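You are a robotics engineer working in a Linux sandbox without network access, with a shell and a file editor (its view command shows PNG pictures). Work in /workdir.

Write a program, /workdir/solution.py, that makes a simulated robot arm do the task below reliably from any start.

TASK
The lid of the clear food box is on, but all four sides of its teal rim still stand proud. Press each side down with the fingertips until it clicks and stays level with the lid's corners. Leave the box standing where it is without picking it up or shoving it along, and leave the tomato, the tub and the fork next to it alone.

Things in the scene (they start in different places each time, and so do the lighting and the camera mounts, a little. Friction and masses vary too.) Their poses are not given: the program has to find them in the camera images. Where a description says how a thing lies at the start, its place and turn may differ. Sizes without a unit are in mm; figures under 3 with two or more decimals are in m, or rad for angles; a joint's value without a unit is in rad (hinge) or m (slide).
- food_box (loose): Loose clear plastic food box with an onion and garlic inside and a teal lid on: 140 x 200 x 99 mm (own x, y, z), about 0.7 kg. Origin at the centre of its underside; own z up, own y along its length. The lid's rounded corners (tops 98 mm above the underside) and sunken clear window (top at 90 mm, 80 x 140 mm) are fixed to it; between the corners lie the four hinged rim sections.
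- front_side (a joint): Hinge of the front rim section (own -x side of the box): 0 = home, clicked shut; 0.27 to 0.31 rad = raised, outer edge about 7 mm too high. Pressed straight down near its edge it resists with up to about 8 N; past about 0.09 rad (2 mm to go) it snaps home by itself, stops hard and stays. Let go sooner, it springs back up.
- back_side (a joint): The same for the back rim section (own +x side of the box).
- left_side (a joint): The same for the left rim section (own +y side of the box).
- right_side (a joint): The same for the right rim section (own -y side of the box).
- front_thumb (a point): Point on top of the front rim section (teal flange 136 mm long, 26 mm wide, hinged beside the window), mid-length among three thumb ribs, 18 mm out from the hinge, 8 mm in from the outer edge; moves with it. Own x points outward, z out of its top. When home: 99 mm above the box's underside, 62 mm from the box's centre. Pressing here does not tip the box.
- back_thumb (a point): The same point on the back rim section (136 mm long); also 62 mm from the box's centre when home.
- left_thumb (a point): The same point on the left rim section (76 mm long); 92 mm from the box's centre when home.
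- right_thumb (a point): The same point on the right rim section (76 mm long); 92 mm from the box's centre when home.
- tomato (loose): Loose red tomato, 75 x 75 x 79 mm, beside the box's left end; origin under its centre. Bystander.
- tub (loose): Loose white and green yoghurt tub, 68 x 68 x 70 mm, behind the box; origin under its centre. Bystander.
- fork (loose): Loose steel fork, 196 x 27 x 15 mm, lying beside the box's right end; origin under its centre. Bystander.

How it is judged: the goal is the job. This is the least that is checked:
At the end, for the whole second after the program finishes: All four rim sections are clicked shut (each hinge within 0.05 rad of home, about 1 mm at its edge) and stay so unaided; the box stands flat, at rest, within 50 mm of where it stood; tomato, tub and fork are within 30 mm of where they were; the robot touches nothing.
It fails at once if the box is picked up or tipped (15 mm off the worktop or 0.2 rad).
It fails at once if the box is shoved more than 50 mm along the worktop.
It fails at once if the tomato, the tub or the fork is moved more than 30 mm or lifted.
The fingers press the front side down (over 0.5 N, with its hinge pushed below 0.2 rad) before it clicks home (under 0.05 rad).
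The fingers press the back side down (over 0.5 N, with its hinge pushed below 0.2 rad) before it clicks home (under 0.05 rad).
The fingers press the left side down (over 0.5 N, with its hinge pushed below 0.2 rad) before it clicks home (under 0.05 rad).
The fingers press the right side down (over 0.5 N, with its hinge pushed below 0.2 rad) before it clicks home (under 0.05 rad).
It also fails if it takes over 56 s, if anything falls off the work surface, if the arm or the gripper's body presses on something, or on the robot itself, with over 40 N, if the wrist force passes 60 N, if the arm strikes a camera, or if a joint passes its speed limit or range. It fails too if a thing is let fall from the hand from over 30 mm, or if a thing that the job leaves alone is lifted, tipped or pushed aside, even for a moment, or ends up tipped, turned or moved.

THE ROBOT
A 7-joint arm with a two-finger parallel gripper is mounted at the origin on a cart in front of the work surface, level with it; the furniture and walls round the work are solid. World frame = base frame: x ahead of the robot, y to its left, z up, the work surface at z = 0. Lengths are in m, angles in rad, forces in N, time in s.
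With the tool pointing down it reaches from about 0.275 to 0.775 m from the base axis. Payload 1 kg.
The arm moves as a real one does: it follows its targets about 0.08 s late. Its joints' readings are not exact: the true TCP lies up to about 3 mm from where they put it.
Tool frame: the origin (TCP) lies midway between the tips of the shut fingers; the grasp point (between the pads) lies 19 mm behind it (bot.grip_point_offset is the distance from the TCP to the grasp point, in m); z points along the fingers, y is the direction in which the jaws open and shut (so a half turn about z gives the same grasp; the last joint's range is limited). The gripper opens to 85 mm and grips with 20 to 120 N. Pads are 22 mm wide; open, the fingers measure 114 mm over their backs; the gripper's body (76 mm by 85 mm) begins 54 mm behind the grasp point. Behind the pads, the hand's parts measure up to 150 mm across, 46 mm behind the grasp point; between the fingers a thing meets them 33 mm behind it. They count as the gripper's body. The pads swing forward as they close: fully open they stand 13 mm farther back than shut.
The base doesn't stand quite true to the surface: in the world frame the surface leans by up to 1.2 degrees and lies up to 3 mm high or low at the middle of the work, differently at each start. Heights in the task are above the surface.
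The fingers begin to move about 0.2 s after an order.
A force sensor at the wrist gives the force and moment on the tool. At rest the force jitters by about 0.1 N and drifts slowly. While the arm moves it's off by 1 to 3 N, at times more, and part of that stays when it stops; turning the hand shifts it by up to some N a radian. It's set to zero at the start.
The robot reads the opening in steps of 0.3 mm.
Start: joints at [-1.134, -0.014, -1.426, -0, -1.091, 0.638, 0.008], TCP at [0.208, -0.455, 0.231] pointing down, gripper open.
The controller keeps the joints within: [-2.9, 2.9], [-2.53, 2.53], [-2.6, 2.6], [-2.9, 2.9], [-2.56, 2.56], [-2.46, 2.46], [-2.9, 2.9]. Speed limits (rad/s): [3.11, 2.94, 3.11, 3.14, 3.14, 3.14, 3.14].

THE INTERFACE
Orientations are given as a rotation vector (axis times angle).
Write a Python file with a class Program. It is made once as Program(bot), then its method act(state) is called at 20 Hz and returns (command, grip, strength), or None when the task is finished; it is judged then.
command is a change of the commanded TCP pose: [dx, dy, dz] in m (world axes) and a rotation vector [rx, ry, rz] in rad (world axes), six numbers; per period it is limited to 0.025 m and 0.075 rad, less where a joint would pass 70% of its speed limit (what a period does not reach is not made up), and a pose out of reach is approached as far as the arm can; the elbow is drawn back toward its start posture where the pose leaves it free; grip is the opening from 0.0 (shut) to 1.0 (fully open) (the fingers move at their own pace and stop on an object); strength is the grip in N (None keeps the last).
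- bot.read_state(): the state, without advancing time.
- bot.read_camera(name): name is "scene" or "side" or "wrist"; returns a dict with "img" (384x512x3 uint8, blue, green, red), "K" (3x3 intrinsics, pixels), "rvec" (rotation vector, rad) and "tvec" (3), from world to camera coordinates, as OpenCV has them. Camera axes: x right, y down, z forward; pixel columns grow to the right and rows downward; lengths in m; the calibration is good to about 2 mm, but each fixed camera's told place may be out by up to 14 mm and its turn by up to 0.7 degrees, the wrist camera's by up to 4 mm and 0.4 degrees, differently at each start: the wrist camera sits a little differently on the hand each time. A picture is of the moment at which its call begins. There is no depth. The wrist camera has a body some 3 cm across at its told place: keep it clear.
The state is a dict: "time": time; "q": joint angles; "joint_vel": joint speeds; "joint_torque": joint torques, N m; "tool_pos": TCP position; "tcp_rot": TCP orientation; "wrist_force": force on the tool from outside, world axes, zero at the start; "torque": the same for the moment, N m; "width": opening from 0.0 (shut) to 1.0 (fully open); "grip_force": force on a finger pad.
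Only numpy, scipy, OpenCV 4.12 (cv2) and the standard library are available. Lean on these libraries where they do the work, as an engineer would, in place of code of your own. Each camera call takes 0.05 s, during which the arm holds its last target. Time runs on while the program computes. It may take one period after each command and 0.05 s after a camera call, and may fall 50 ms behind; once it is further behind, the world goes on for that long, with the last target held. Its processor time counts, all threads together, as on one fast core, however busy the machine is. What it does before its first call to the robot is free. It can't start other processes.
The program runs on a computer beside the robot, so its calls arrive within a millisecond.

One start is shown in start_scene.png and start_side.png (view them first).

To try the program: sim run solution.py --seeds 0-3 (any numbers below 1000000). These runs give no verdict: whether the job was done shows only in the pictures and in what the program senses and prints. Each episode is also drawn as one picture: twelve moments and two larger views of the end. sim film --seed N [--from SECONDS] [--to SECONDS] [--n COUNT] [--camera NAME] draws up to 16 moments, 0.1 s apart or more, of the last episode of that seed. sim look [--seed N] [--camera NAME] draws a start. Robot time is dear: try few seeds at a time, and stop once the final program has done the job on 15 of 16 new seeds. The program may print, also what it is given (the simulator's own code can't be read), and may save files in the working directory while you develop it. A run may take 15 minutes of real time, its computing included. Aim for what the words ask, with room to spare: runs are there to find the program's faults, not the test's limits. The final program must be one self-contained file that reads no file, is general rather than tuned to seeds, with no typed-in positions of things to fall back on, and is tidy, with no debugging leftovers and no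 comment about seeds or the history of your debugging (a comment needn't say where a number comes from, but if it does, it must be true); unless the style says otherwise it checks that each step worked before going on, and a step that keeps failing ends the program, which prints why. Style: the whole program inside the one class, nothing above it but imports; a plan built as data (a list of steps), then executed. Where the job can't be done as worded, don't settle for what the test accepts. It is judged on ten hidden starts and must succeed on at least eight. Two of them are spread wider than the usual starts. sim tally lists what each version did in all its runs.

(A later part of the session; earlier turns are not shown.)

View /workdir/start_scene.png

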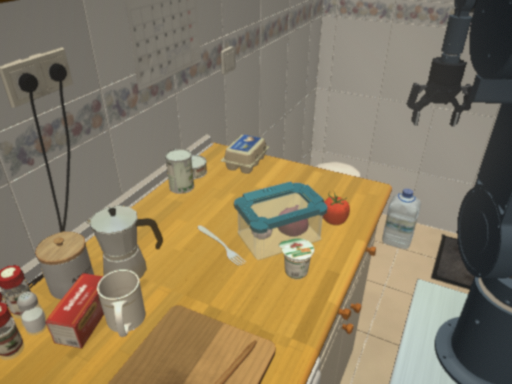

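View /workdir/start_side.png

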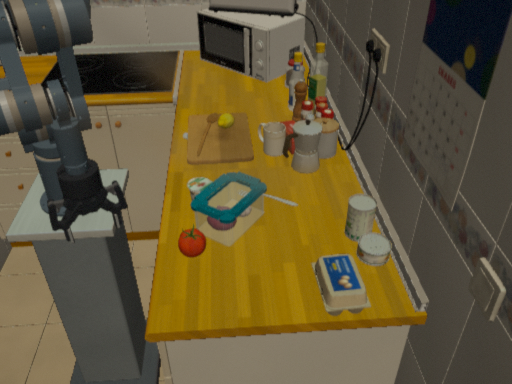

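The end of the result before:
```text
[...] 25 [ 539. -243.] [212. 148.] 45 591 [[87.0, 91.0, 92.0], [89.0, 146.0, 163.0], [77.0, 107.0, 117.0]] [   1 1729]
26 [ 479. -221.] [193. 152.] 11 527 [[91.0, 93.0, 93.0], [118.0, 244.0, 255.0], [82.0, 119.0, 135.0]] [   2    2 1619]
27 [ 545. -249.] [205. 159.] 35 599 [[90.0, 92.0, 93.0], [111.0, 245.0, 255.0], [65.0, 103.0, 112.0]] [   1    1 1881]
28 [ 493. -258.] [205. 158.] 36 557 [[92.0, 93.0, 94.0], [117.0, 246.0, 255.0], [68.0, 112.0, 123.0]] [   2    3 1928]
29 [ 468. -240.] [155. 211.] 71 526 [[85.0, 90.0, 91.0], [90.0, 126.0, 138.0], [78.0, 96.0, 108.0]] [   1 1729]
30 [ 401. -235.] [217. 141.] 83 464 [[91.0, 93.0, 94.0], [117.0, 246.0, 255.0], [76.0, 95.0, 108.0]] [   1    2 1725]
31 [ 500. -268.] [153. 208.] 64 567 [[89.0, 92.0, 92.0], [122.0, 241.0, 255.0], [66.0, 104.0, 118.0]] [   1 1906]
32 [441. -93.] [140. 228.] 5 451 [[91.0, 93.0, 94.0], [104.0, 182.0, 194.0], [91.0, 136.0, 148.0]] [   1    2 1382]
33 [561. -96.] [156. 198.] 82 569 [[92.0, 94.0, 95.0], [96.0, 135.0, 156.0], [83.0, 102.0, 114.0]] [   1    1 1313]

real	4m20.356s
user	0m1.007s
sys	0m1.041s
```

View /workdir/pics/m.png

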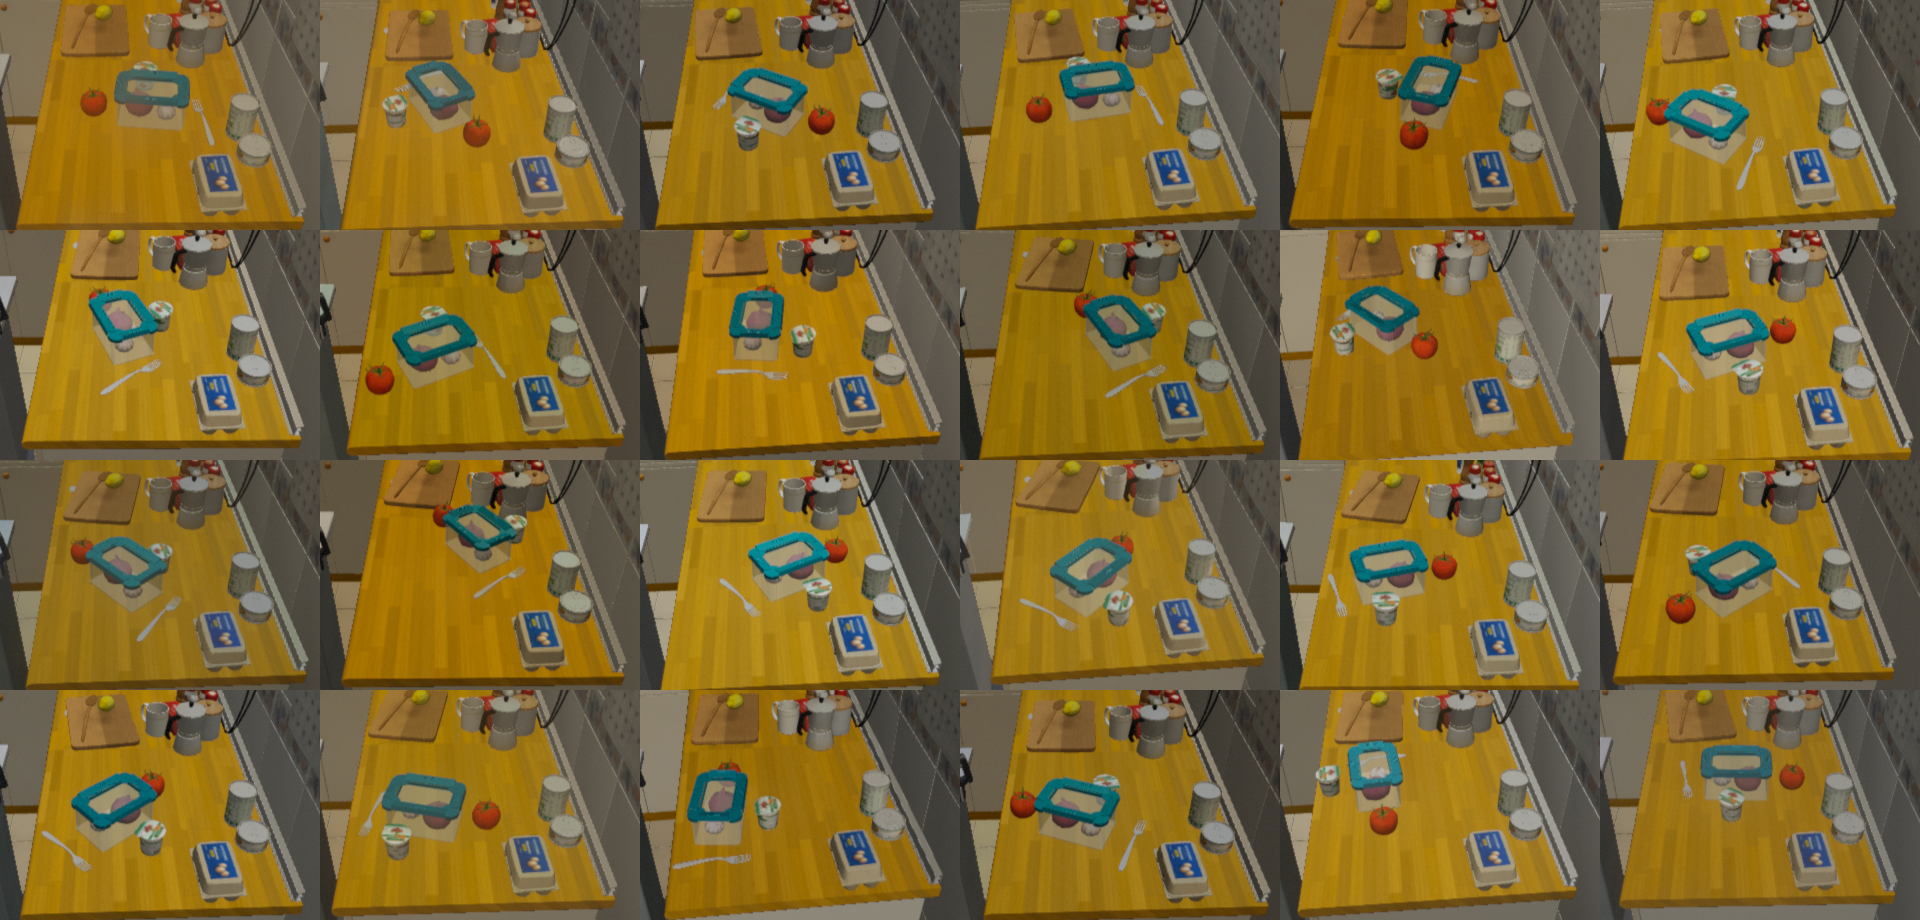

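```bash
cd /workdir; cat > solution.py <<'E'
import cv2
import numpy as np
from scipy.spatial.transform import Rotation


class Program:
    """Finds the lid's teal rim and clicks its four sides down with the shut fingertips."""

    class Failed(Exception):
        """A step did not work."""

    PERIOD = 0.05
    OPEN, SHUT = 1.0, 0.0
    TRIES = 3

    RIM_SIZE = np.array([0.140, 0.200])
    RIM_TOP = 0.099
    RAISE = 0.007
    TEAL_LOW, TEAL_HIGH = (78, 50, 30), (100, 255, 255)

    VIEW_Z = 0.30
    VIEW_BACK = 0.035
    HOVER_Z = 0.128

    def __init__(self, bot):
        self.bot = bot
        self.state = bot.read_state()
        self.grip = self.OPEN
        self.centre = None
        self.yaw = None
        self.views = []
        self.plan = [
            ("find the box", self.find_box, ()),
            ("look from one side", self.view_rim, (np.pi / 2,)),
            ("look from the other side", self.view_rim, (-np.pi / 2,)),
            ("merge", self.merge_views, ()),
            ("press 1", self.close_side, (0,)),
            ("press 2", self.close_side, (2,)),
            ("press 3", self.close_side, (1,)),
            ("press 4", self.close_side, (3,)),
            ("withdraw", self.withdraw, ()),
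        ]
        self.commands = self.execute()

    def act(self, state):
        self.state = state
        return next(self.commands, None)

    def execute(self):
        for name, step, args in self.plan:
            yield from step(*args)
            print(name, self.state['time'])

    def find_rim(self, camera):
        shot = self.bot.read_camera(camera)
        self.shots.append((camera,shot))
        hsv = cv2.cvtColor(cv2.GaussianBlur(shot["img"], (3, 3), 0), cv2.COLOR_BGR2HSV)
        mask = cv2.inRange(hsv, self.TEAL_LOW, self.TEAL_HIGH)
        to_world = Rotation.from_rotvec(np.ravel(shot["rvec"])).inv()
        eye = -to_world.apply(np.ravel(shot["tvec"]))
        best=None
        for outline in cv2.findContours(mask, cv2.RETR_EXTERNAL, cv2.CHAIN_APPROX_NONE)[0]:
            if len(outline)<60: continue
            pixels = np.c_[outline[:, 0], np.ones(len(outline))]
            rays = to_world.apply(pixels @ np.linalg.inv(shot["K"]).T)
            points = eye + rays * (self.RIM_TOP - eye[2]) / rays[:, 2:]
            centre, size, angle = cv2.minAreaRect(points[:, :2].astype(np.float32))
            yaw = np.radians(angle + (90 if size[0] > size[1] else 0))
            misfit = np.abs(np.sort(size) - self.RIM_SIZE).max()
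            if best is None or misfit<best[0]: best=(misfit,np.array(centre),yaw,np.sort(size))
        print(camera,best)
        return best[1:3]
    shots=[]
    trace=[]

    def find_box(self):
        self.centre = np.mean([self.find_rim(c)[0] for c in ("scene", "side")], axis=0)
        yield from self.move(np.r_[self.state["tool_pos"][:2], self.VIEW_Z], self.heading())

    def view_rim(self, turn):
        heading = self.bearing(self.centre) + turn
        yield from self.move(np.r_[self.centre - self.VIEW_BACK * self.unit(heading), self.VIEW_Z], heading)
        self.views.append(self.find_rim("wrist"))

    def merge_views(self):
        self.centre = np.mean([v[0] for v in self.views], axis=0)
        self.yaw = np.angle(sum(np.exp(2j * v[1]) for v in self.views)) / 2
        self.grip = self.SHUT
        yield from self.hold(1)

    def close_side(self, side):
        outward = self.yaw + side * np.pi / 2
        spot = self.centre + self.unit(outward) * (self.RIM_SIZE[side % 2] / 2 - 0.008)
        bearing = self.bearing(self.centre)
        heading = bearing + (outward + np.pi / 2 - bearing + np.pi / 2) % np.pi - np.pi / 2
        yield from self.move(np.r_[spot, self.HOVER_Z], heading)
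        for speed,limit in ((.006 if side<2 else .012,13),(.006,5)):
            yield from self.hold(2)
            zero=self.state["wrist_force"].copy(); c=self.state["tool_pos"][2]; T=[]
            def rec(): T.append([self.state['time'],c,*self.state['tool_pos'],*(self.state['wrist_force']-zero)])
            while self.state["wrist_force"][2]-zero[2]<limit and self.state["tool_pos"][2]>.088:
                c-=speed*self.PERIOD
                yield self.command([0,0,-speed*self.PERIOD]); rec()
            for i in range(3):
                yield self.command(); rec()
            for i in range(10):
                c+=.001
                yield self.command([0,0,.001]); rec()
            self.trace.append(np.array(T))
        yield from self.move(np.r_[spot, self.HOVER_Z], heading)

    def withdraw(self):
        heading=self.heading()
        yield from self.move(np.r_[self.centre - self.VIEW_BACK * self.unit(heading), self.VIEW_Z], heading)
        self.find_rim('wrist')
        import pickle; pickle.dump((self.shots,self.trace),open('data/t_%d_%d.pkl'%tuple(self.centre*1000),'wb'))

    @staticmethod
    def unit(angle):
        return np.array([np.cos(angle), np.sin(angle)])

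    @staticmethod
    def bearing(point):
        return np.arctan2(point[1], point[0])

    def heading(self):
        bearing = self.bearing(self.state["tool_pos"])
        x_axis = Rotation.from_rotvec(self.state["tcp_rot"]).apply([1, 0, 0])
        return bearing + (self.bearing(x_axis) - bearing + np.pi) % (2 * np.pi) - np.pi

    def command(self, shift=(0, 0, 0), turn=(0, 0, 0)):
        return np.r_[shift, turn], self.grip, None

    def hold(self, periods):
        for _ in range(periods):
            yield self.command()

    def move(self, position, heading):
        shift = position - self.state["tool_pos"]
        turn = heading - self.heading()
        periods = int(max(np.linalg.norm(shift) / 0.25, abs(turn) / 0.9, 0.3) / self.PERIOD)
        for share in np.diff((1 - np.cos(np.linspace(0, np.pi, periods + 1))) / 2):
            yield self.command(shift * share, [0, 0, turn * share])
        yield from self.hold(5)
        print('  move',np.round((position-self.state['tool_pos'])*1000,1),round(heading-self.heading(),3),np.round(self.state['q'],2),Rotation.from_rotvec(self.state["tcp_rot"]).apply([0, 0, 1]).round(4))
E
cp solution.py probe2.py; rm solution.py; sim run probe2.py --seeds 10
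```

```text
seed 10: stopped at 40.73 s: the arm or the gripper's body pressed on something with over 40 N (arm forearm on wall_unit_right_c10) (40.73 s)
  peaks (forces smoothed over 0.04 s; joint_speed as a share of its limit): {'wrist_N': 20.71, 'joint_speed': 0.46}
  printed:
    scene (np.float64(0.011349961757659899), array([ 0.60364032, -0.15521583]), np.float64(1.463024056433788), array([0.15134996, 0.20453371]))
    side (np.float64(0.011633322238922106), array([ 0.6023857 , -0.12948251]), np.float64(1.4401123489436183), array([0.15163332, 0.1977413 ]))
      move [-0.6  1.4 -3.8] 0.0 [-1.13 -0.01 -1.28  0.   -1.11  0.76  0.01] [ 0.0034 -0.0071 -1.    ]
    find the box 0.6
      move [ 1.1 -1.5  3.8] -0.001 [-0.28  0.35 -0.93  0.   -0.92  0.94 -1.62] [-1.8e-03  6.0e-04 -1.0e+00]
    wrist (np.float64(0.002304107546806322), array([ 0.6005944 , -0.15984279]), np.float64(1.4651118415703557), array([0.14230411, 0.20160449]))
    look from one side 3.6
      move [-0.6  0.6 -0.9] 0.001 [-0.17  0.35 -0.92  0.   -0.91  0.96  1.63] [ 4.e-04 -0.e+00 -1.e+00]
    wrist (np.float64(0.0022035419940948375), array([ 0.60780758, -0.1565361 ]), np.float64(1.4640058307696457), array([0.14201355, 0.20220354]))
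    look from the other side 7.35
    merge 7.45
      move [-1.   0.  -1.1] 0.0 [-0.15  0.37 -1.23  0.   -0.87  0.66 -0.04] [ 2.2e-03 -3.0e-04 -1.0e+00]
      move [ -3.8   0.5 -11. ] -0.0 [-0.15  0.38 -1.21  0.   -0.89  0.66 -0.04] [ 0.0069 -0.001  -1.    ]
    press 1 17.75
      move [ 3.8 -0.6  3. ] 0.001 [-0.35  0.43 -1.18  0.   -0.87  0.67 -0.24] [-1.1e-03  5.0e-04 -1.0e+00]
      move [ -4.    1.3 -11.4] -0.001 [-0.35  0.43 -1.14 -0.   -0.87  0.69 -0.24] [ 0.0065 -0.0028 -1.    ]
    press 2 24.1
      move [ 2.8 -1.2  3.2] 0.0 [-0.27  0.12 -1.51 -0.   -0.99  0.52  1.4 ] [-1.1e-03 -1.0e-04 -1.0e+00]
      move [ -4.4   1.2 -10.9] 0.001 [-0.27  0.13 -1.48  0.   -0.99  0.54  1.4 ] [ 0.0068 -0.0017 -1.    ]
    press 3 33.55
      move [4.3 0.9 4.3] 0.001 [-0.23  0.68 -0.87  0.   -0.75  0.84  1.44] [-0.0032  0.001  -1.    ]
      move [-2.8  0.8 -8.5] 0.0 [-0.23  0.69 -0.84 -0.   -0.74  0.87  1.45] [ 0.0049 -0.0015 -1.    ]
    press 4 40.4
seed 10 drawn, picture: /workdir/pics/film_3_10.png
1 run
```

View /workdir/pics/film_3_10.png

```bash
cd /workdir; ls data/*.pkl; sim film --seed 10 --from 39.5 --to 40.7 --n 4 --camera side; sim film --seed 10 --from 39.5 --to 40.7 --n 4 --camera xx
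```

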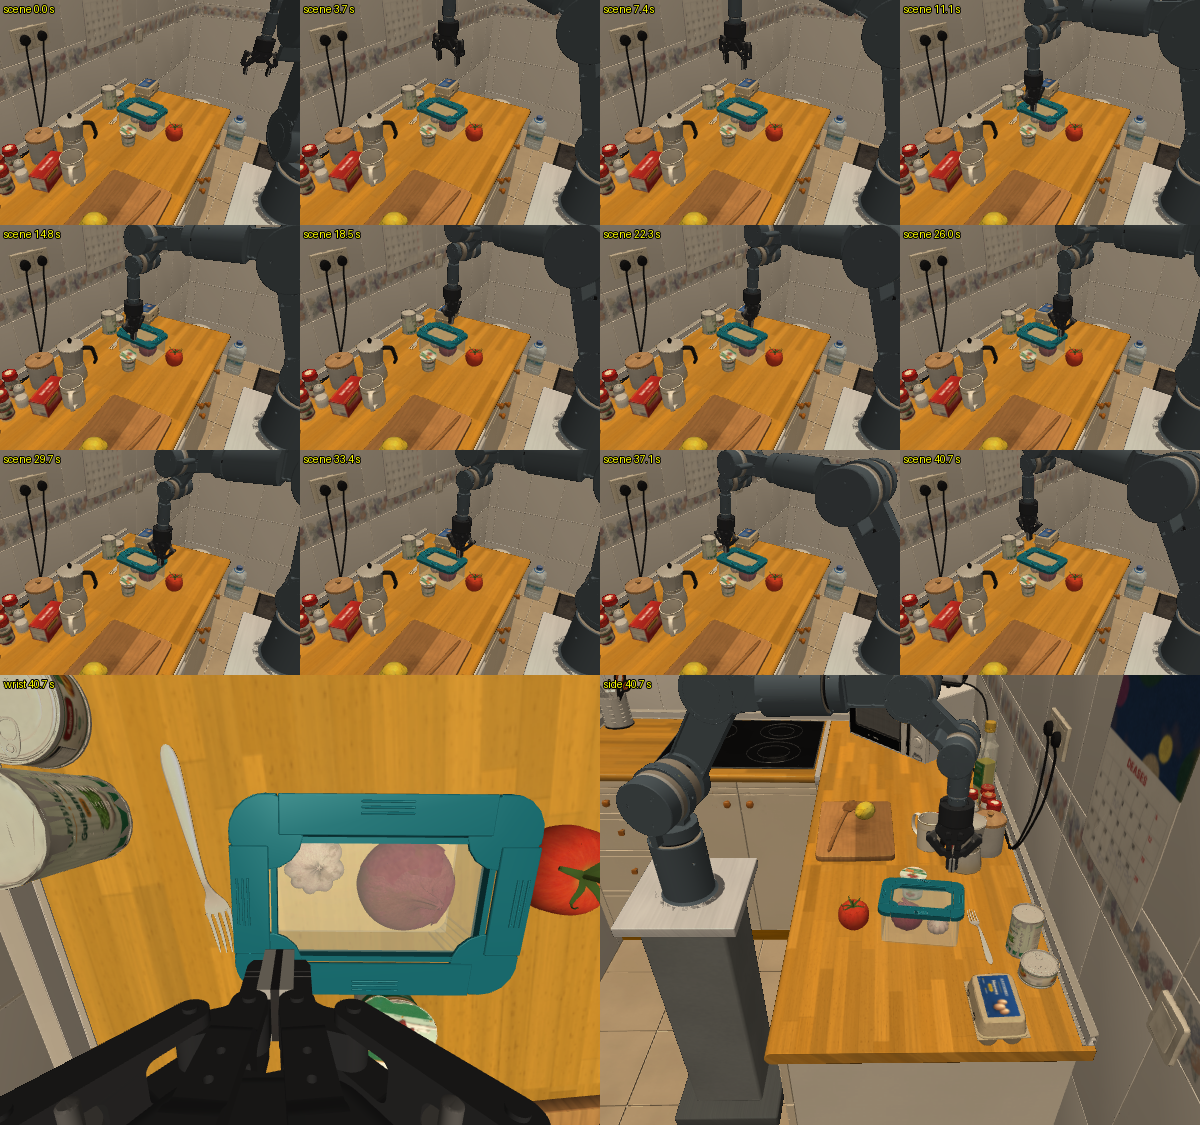

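```text
data/p_508_-271.pkl
data/p_549_-283.pkl
picture: /workdir/pics/part_0_10.png
refused: cameras: scene, side, wrist
```

```bash
cd /workdir; cat > probe3.py <<'E'
import numpy as np, cv2, pickle
from scipy.spatial.transform import Rotation as Rot
class Program:
    def __init__(s,bot):
        s.bot=bot; s.log=[]; s.sts=[]; s.g=s.run()
    def snap(s,n):
        st=s.bot.read_state(); c=s.bot.read_camera(n); s.log.append((n,c,st))
        pickle.dump((s.log,s.sts),open('data/cup.pkl','wb'))
    def act(s,st):
        s.st=st; s.sts.append(st)
        return next(s.g,None)
    def move(s,p,R,grip=1.):
        p=np.array(p);p0=s.p.copy(); R0=s.R; rv=(R*R0.inv()).as_rotvec()
        n=int(max(np.linalg.norm(p-p0)/.008,np.linalg.norm(rv)/.03,4))
        for i in range(1,n+1):
            u=i/n; u=u*u*(3-2*u)
            pn=p0+(p-p0)*u; Rn=Rot.from_rotvec(rv*u)*R0
            c=np.r_[pn-s.p,(Rn*s.R.inv()).as_rotvec()]; s.p=pn; s.R=Rn
            yield c,grip,None
        for i in range(10): yield np.zeros(6),grip,None
        print(np.round(s.st['time'],2),'err',np.round(s.st['tool_pos']-p,4),'q',np.round(s.st['q'],2))
    def run(s):
        s.p=np.array(s.st['tool_pos']); s.R=Rot.from_rotvec(s.st['tcp_rot'])
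        def O(az,pitch): return Rot.from_euler('z',az)*Rot.from_euler('y',-pitch)*Rot.from_euler('x',np.pi)
        for p,az,pi in (((.3,-.6,.35),-1.0,.8),((.38,-.58,.52),-.7,1.7),((.44,-.5,.55),-.1,1.8),((.44,-.38,.55),.45,1.8),((.44,-.38,.45),.45,1.9),((.40,-.2,.55),.7,1.8)):
            yield from s.move(p,O(az,pi)); s.snap('wrist'); s.snap('side')
E
sim run probe3.py --seeds 10; python3 -c "
import cv2,numpy as np,pickle
L,_=pickle.load(open('data/cup.pkl','rb'))
im=[l[1]['img'] for l in L if l[0]=='wrist']; im+= [im[0]*0]*(6-len(im))
cv2.imwrite('pics/m.png',np.vstack([np.hstack(im[:3]),np.hstack(im[3:])]))"
```

View /workdir/pics/m.png

View /workdir/pics/part_0_10.png

```text
seed 10: ran (11.6 s)
  peaks (forces smoothed over 0.04 s; joint_speed as a share of its limit): {'wrist_N': 1.51, 'joint_speed': 0.67}
  printed:
    1.85 err [ 0.0003 -0.0004  0.0021] q [-1.19 -0.28 -1.66  0.16 -0.84  0.12 -0.23]
    4.0 err [ 0.0003  0.0002 -0.0017] q [-1.43 -0.47 -2.21  1.93 -0.68  0.11 -1.94]
    5.6 err [0.0007 0.0014 0.0011] q [-1.52 -0.08 -1.88  1.83 -0.95  0.53 -1.83]
    7.1 err [-0.0001  0.0006  0.001 ] q [-1.5   0.17 -1.62  1.73 -1.16  0.82 -1.71]
    8.3 err [0.     0.0004 0.0004] q [-1.49  0.33 -1.72  1.72 -1.2   0.84 -1.96]
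    10.2 err [0.0001 0.0005 0.0007] q [-1.5  -0.09 -1.9   1.68 -1.46  0.76 -1.69]
seed 10 drawn, picture: /workdir/pics/film_4_10.png
1 run
```

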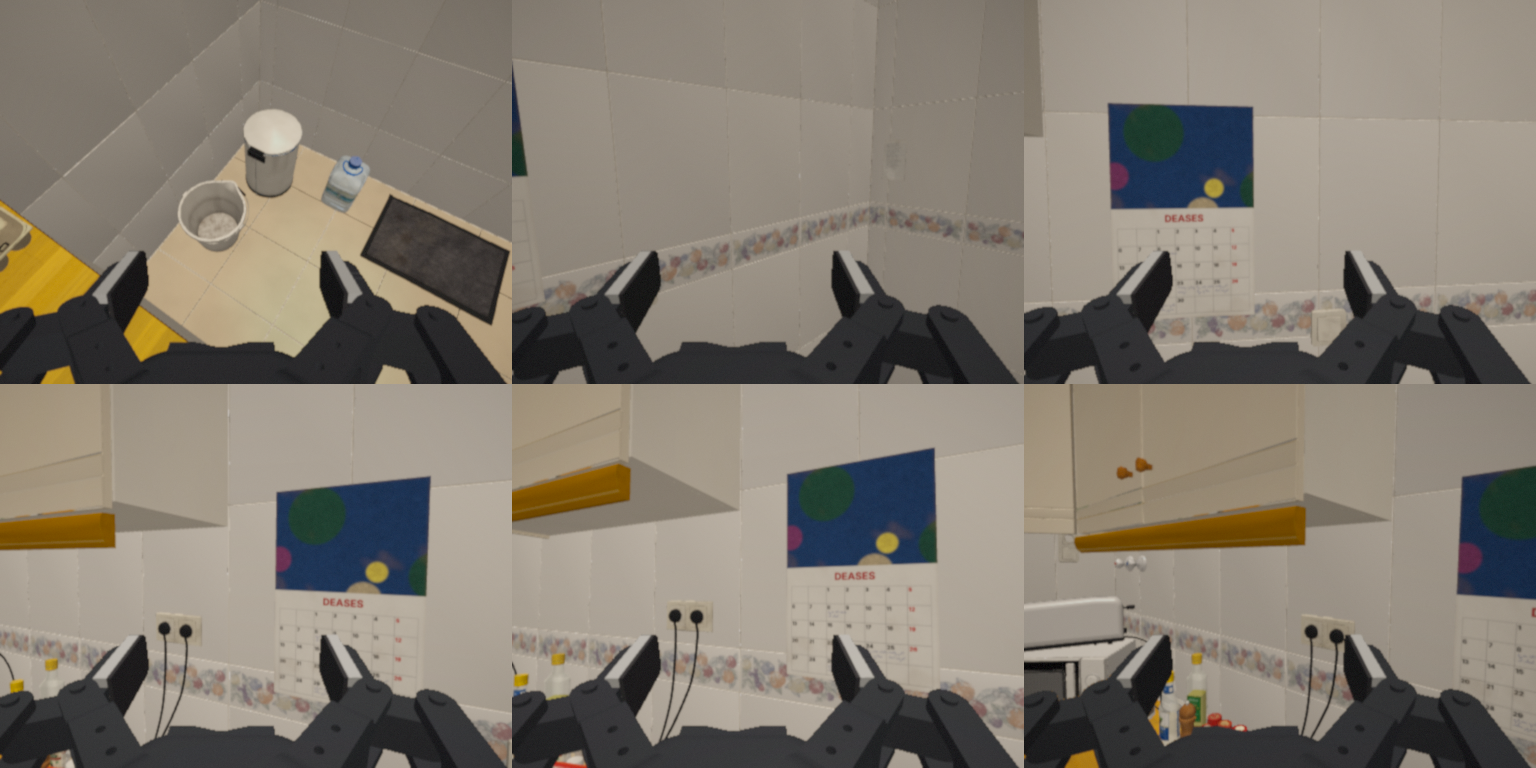

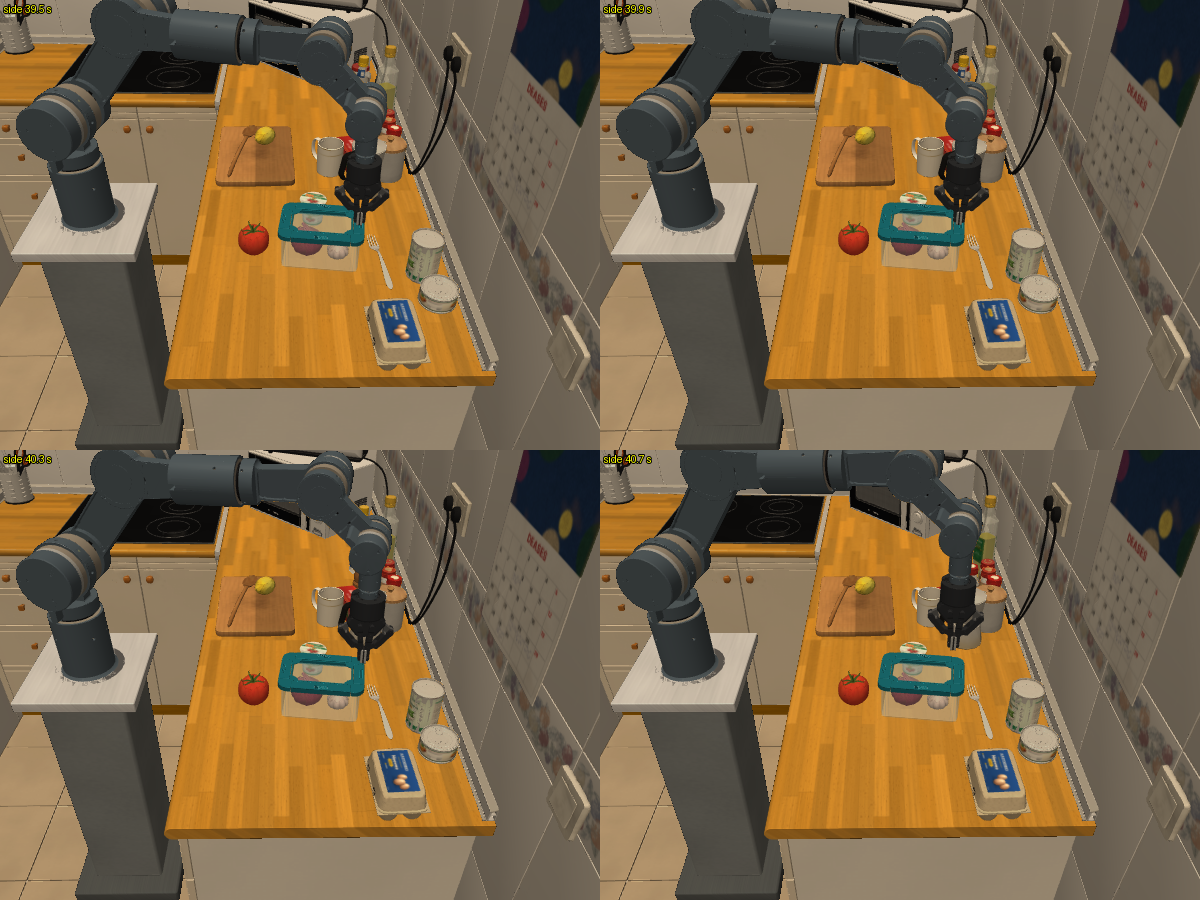

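```bash
cd /workdir; cat > geo.py <<'E'
import cv2,numpy as np,pickle
from scipy.spatial.transform import Rotation as Rot
from scipy.optimize import least_squares
L,S=pickle.load(open('data/cup.pkl','rb'))
W=[l[1] for l in L if l[0]=='wrist'][3:]
def tri(px,W):
    A=np.zeros((3,3));b=np.zeros(3)
    for c,p in zip(W,px):
        R=Rot.from_rotvec(np.ravel(c['rvec'])).inv(); o=-R.apply(np.ravel(c['tvec'])); d=R.apply(np.linalg.inv(c['K'])@[*p,1]); d/=np.linalg.norm(d)
        M=np.eye(3)-np.outer(d,d);A+=M;b+=M@o
    return np.linalg.solve(A,b).round(3)
print('pelmet bottom',tri([(115,163),(117,115),(281,160)],W))
print('pelmet top',tri([(112,130),(115,80),(279,122)],W))
print('carcass',tri([(112,118),(119,73),(280,110)],W))
print('wall',tri([(227,142),(226,125),(367,136)],W))
import glob
for f in glob.glob('data/p_*'): S+= [l[2] for l in pickle.load(open(f,'rb'))]*10
Q=np.array([s['q'] for s in S]);P=np.array([s['tool_pos'] for s in S]);RR=Rot.from_rotvec([s['tcp_rot'] for s in S])
def chain(q,sg):
    Rs=[Rot.identity(len(q))]
    for i,(a,s) in enumerate(zip('zyyzyyz',sg)): Rs.append(Rs[-1]*Rot.from_euler(a,s*q[:,i]))
    return Rs
import itertools
best=min((np.linalg.norm(chain(Q,sg)[-1].apply([0,0,1])-RR.apply([0,0,1]),axis=1).mean(),sg) for sg in [(1,1,-1,a,-1,1,1) for a in (1,-1)])
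print(best)
Rs=chain(Q,best[1])
idx=[(0,2),(1,0),(1,1),(2,2),(2,0),(3,2),(3,0),(4,1),(5,2),(5,0),(6,2),(6,0)]
A=np.stack([Rs[i].as_matrix()[:,:,k].ravel() for i,k in idx],1)
x=np.linalg.lstsq(A,P.ravel(),rcond=None)[0]; print(dict(zip(idx,x.round(4))),np.abs(A@x-P.ravel()).max())
E
python3 geo.py
```

```text
pelmet bottom [ 0.609 -0.083  0.609]
pelmet top [ 0.601 -0.086  0.657]
carcass [ 0.611 -0.08   0.675]
wall [ 0.929 -0.083  0.671]
(np.float64(4.897552008382869e-16), (1, 1, -1, 1, -1, 1, 1))
{(0, 2): np.float64(0.289), (1, 0): np.float64(-0.0), (1, 1): np.float64(0.0078), (2, 2): np.float64(0.292), (2, 0): np.float64(0.0), (3, 2): np.float64(0.4312), (3, 0): np.float64(-0.0), (4, 1): np.float64(-0.0116), (5, 2): np.float64(0.1314), (5, 0): np.float64(0.0), (6, 2): np.float64(0.3124), (6, 0): np.float64(0.0)} 1.2212453270876722e-15
```

```bash
cd /workdir; cat > ov.py <<'E'
exec(open('geo.py').read())
def joints(q):
    Rs=chain(np.array([q]),best[1]); p=np.zeros(3); out=[]
    for (i,k),v in zip(idx,x):
        p=p+v*Rs[i].as_matrix()[0][:,k]
        if k==2: out.append(p)
    return np.array(out)
ims=[]
LL=pickle.load(open('data/p_549_-283.pkl','rb'))
for n,c,st in [LL[7],LL[8],LL[1],L[1]]:
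    im=cv2.resize(c['img'],None,fx=2,fy=2)
    J=joints(st['q']); print(J.round(3))
    uv=cv2.projectPoints(J,np.array(c['rvec']),np.array(c['tvec']),c['K'],None)[0][:,0]*2
    for u in uv: cv2.circle(im,tuple(u.astype(int).tolist()),4,(0,0,255),-1)
    ims.append(im)
cv2.imwrite('pics/m.png',np.vstack([np.hstack(ims[:2]),np.hstack(ims[2:])]))
print(joints([-0.17,0.35,-0.92,0,-0.91,0.96,1.63]).round(3))
print(joints([-0.23,0.69,-0.84,0,-0.74,0.87,1.45]).round(3))
E
python3 ov.py; sim film --seed 10 --n 6 --camera side
```

View /workdir/pics/m.png

```text
pelmet bottom [ 0.609 -0.083  0.609]
pelmet top [ 0.601 -0.086  0.657]
carcass [ 0.611 -0.08   0.675]
wall [ 0.929 -0.083  0.671]
(np.float64(4.897552008382869e-16), (1, 1, -1, 1, -1, 1, 1))
{(0, 2): np.float64(0.289), (1, 0): np.float64(-0.0), (1, 1): np.float64(0.0078), (2, 2): np.float64(0.292), (2, 0): np.float64(0.0), (3, 2): np.float64(0.4312), (3, 0): np.float64(-0.0), (4, 1): np.float64(-0.0116), (5, 2): np.float64(0.1314), (5, 0): np.float64(0.0), (6, 2): np.float64(0.3124), (6, 0): np.float64(0.0)} 1.2212453270876722e-15
[[ 0.     0.     0.289]
 [ 0.095 -0.04   0.562]
 [ 0.479 -0.235  0.574]
 [ 0.55  -0.284  0.473]
 [ 0.55  -0.284  0.161]]
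[[ 0.     0.     0.289]
 [ 0.095 -0.04   0.562]
 [ 0.479 -0.235  0.574]
 [ 0.55  -0.284  0.473]
 [ 0.55  -0.284  0.161]]
[[ 0.     0.     0.289]
 [ 0.005  0.007  0.581]
 [ 0.185 -0.379  0.649]
 [ 0.208 -0.455  0.543]
 [ 0.208 -0.454  0.231]]
[[ 0.     0.     0.289]
 [-0.023  0.077  0.57 ]
 [ 0.136 -0.316  0.65 ]
 [ 0.179 -0.411  0.569]
 [ 0.3   -0.6    0.352]]
[[ 0.     0.     0.289]
 [ 0.1   -0.009  0.563]
 [ 0.506 -0.079  0.691]
 [ 0.61  -0.109  0.616]
 [ 0.611 -0.109  0.303]]
[[ 0.     0.     0.289]
 [ 0.183 -0.035  0.514]
 [ 0.602 -0.133  0.532]
 [ 0.698 -0.167  0.447]
 [ 0.698 -0.167  0.135]]
picture: /workdir/pics/part_1_10.png
```

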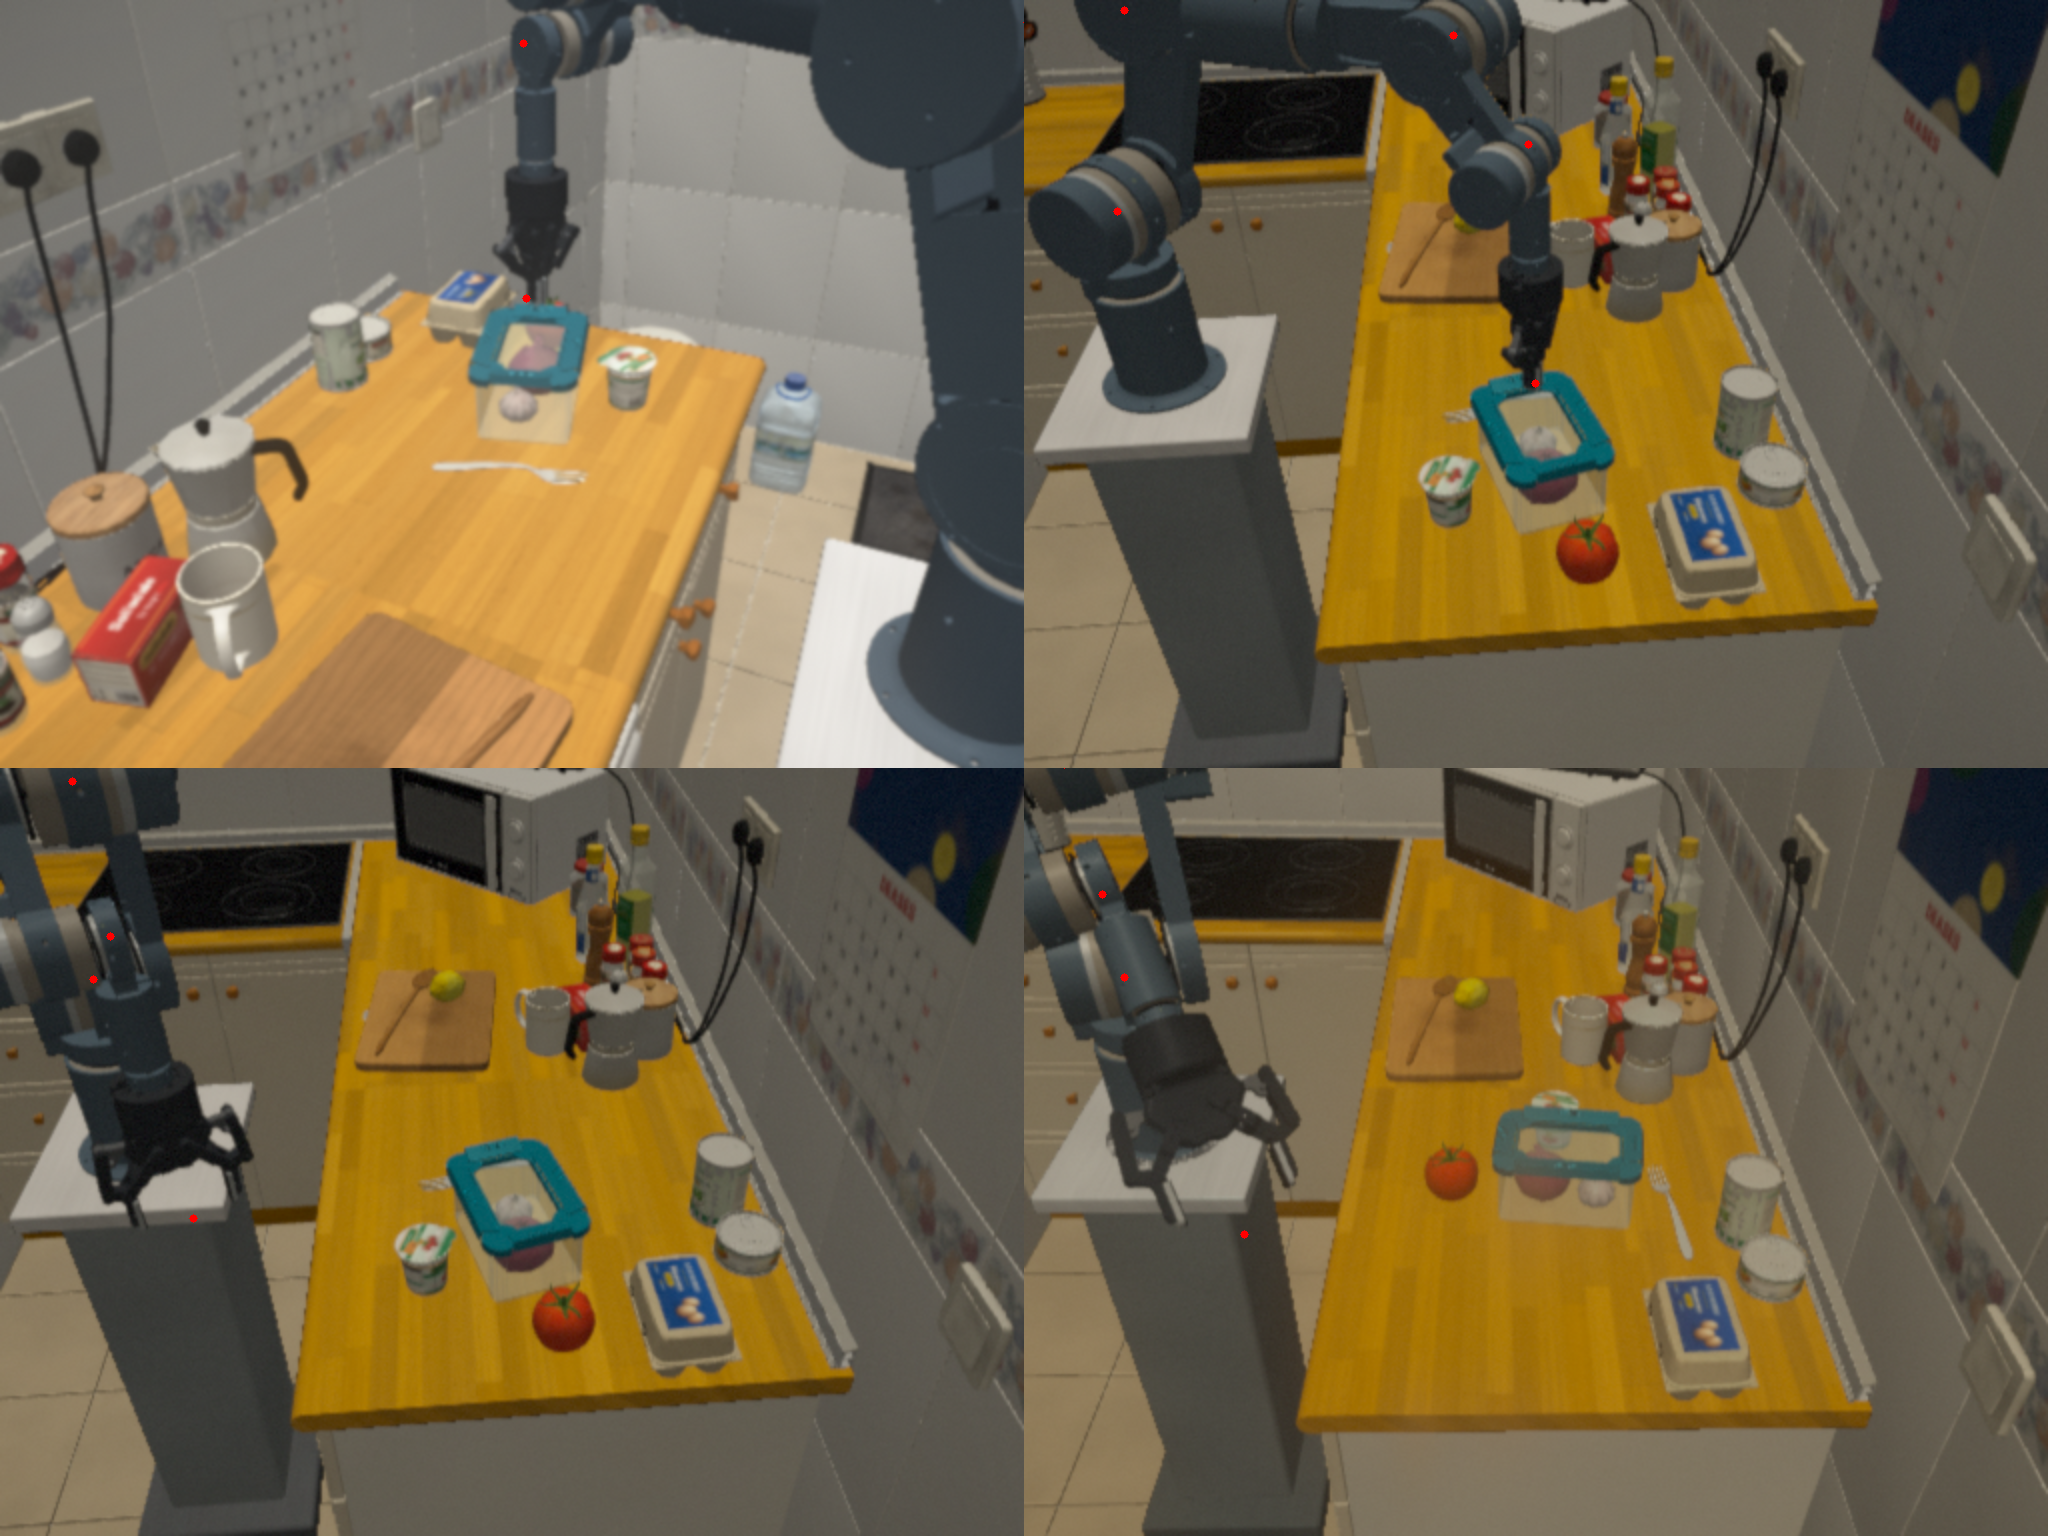

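```bash
cd /workdir; cat > kin.py <<'E'
import numpy as np
from scipy.optimize import minimize
q0=np.array([-0.014,-1.426,-1.091,0.638])
def planar(q):
    a=np.cumsum([q[0],-q[1],-q[2],q[3]]); L=np.array([.292,.4312,.1314,.3124])
    return np.c_[np.cumsum(L*np.sin(a)),.289+np.cumsum(L*np.cos(a))],a[-1]
def ik(r,z,t):
    def con(q):
        J,a=planar(q); return np.r_[J[-1]-[r,z],a-(np.pi-t)]
    return minimize(lambda q:((q-q0)**2).sum(),q0,constraints={'type':'eq','fun':con}).x
def clear(q):  # worst case: arm straight under the cupboard, bearing 0
    J,_=planar(q); d=lambda p:np.hypot(max(.603-p[0],0),max(.609-p[1],0))
    return min(min(d(J[0]+(J[1]-J[0])*u) for u in np.linspace(0,1,30))-.052,d(J[2])-.042)
if __name__=='__main__':
    print(ik(.718,.135,0).round(2),ik(.62,.3,0).round(2))
    for t in (0,.15,.3):
      for z in (.105,.118,.13,.17):
        print(t,z,[round(1000*clear(ik(r,z,t))) for r in np.arange(.5,.83,.04)])
    for c in (.5,.55,.6,.65,.7,.74):
        t=np.arcsin(max(c-.47,0)/.512); q=ik(c-.2*np.sin(t),.099+.2*np.cos(t),t); print(c,round(t,2),q.round(2),round(1000*clear(q)))
E
python3 kin.py; cat >> ov.py <<'E'
print('moka knob',tri([(203/2,427/2),((1653-1024)/2,(1000-768)/2)],[LL[7][1],L[1][1]]),tri([(203/2,427/2),((1639-1024)/2,219/2)],[LL[7][1],LL[8][1]]))
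print('handle',tri([(290/2,445/2),((1598-1024)/2,250/2)],[LL[7][1],LL[8][1]]))
print('tin',tri([(335/2,318/2),((1748-1024)/2,385/2)],[LL[7][1],LL[8][1]]))
E
python3 ov.py | tail -3
```

```text
[ 0.69 -0.84 -0.73  0.88] [ 0.35 -0.93 -0.91  0.96]
0 0.105 [125, 96, 70, 52, 43, 47, 58, 74, 103]
0 0.118 [122, 92, 65, 43, 32, 36, 47, 64, 94]
0 0.13 [120, 89, 60, 37, 23, 25, 37, 55, 86]
0 0.17 [120, 86, 53, 22, -2, -8, 5, 25, 63]
0.15 0.105 [170, 138, 109, 82, 62, 51, 52, 61, 76]
0.15 0.118 [168, 135, 104, 77, 54, 41, 41, 51, 66]
0.15 0.13 [167, 133, 101, 72, 48, 32, 30, 41, 56]
0.15 0.17 [156, 128, 97, 64, 33, 8, -2, 8, 26]
0.3 0.105 [218, 184, 153, 123, 97, 77, 65, 63, 71]
0.3 0.118 [216, 182, 149, 119, 91, 69, 55, 52, 61]
0.3 0.13 [215, 180, 147, 115, 86, 62, 46, 42, 51]
0.3 0.17 [199, 167, 140, 108, 75, 45, 21, 10, 18]
0.5 0.06 [-0.1  -1.37 -1.13  0.68] 91
0.55 0.16 [-0.12 -1.41 -1.09  0.61] 91
0.6 0.26 [-0.14 -1.45 -1.05  0.52] 92
0.65 0.36 [-0.15 -1.51 -1.    0.43] 95
0.7 0.47 [-0.17 -1.57 -0.94  0.33] 101
0.74 0.56 [-0.18 -1.63 -0.89  0.24] 111
moka knob [0.739 0.118 0.179] [0.741 0.112 0.171]
handle [0.67  0.072 0.142]
tin [ 0.83 -0.24  0.1 ]
```

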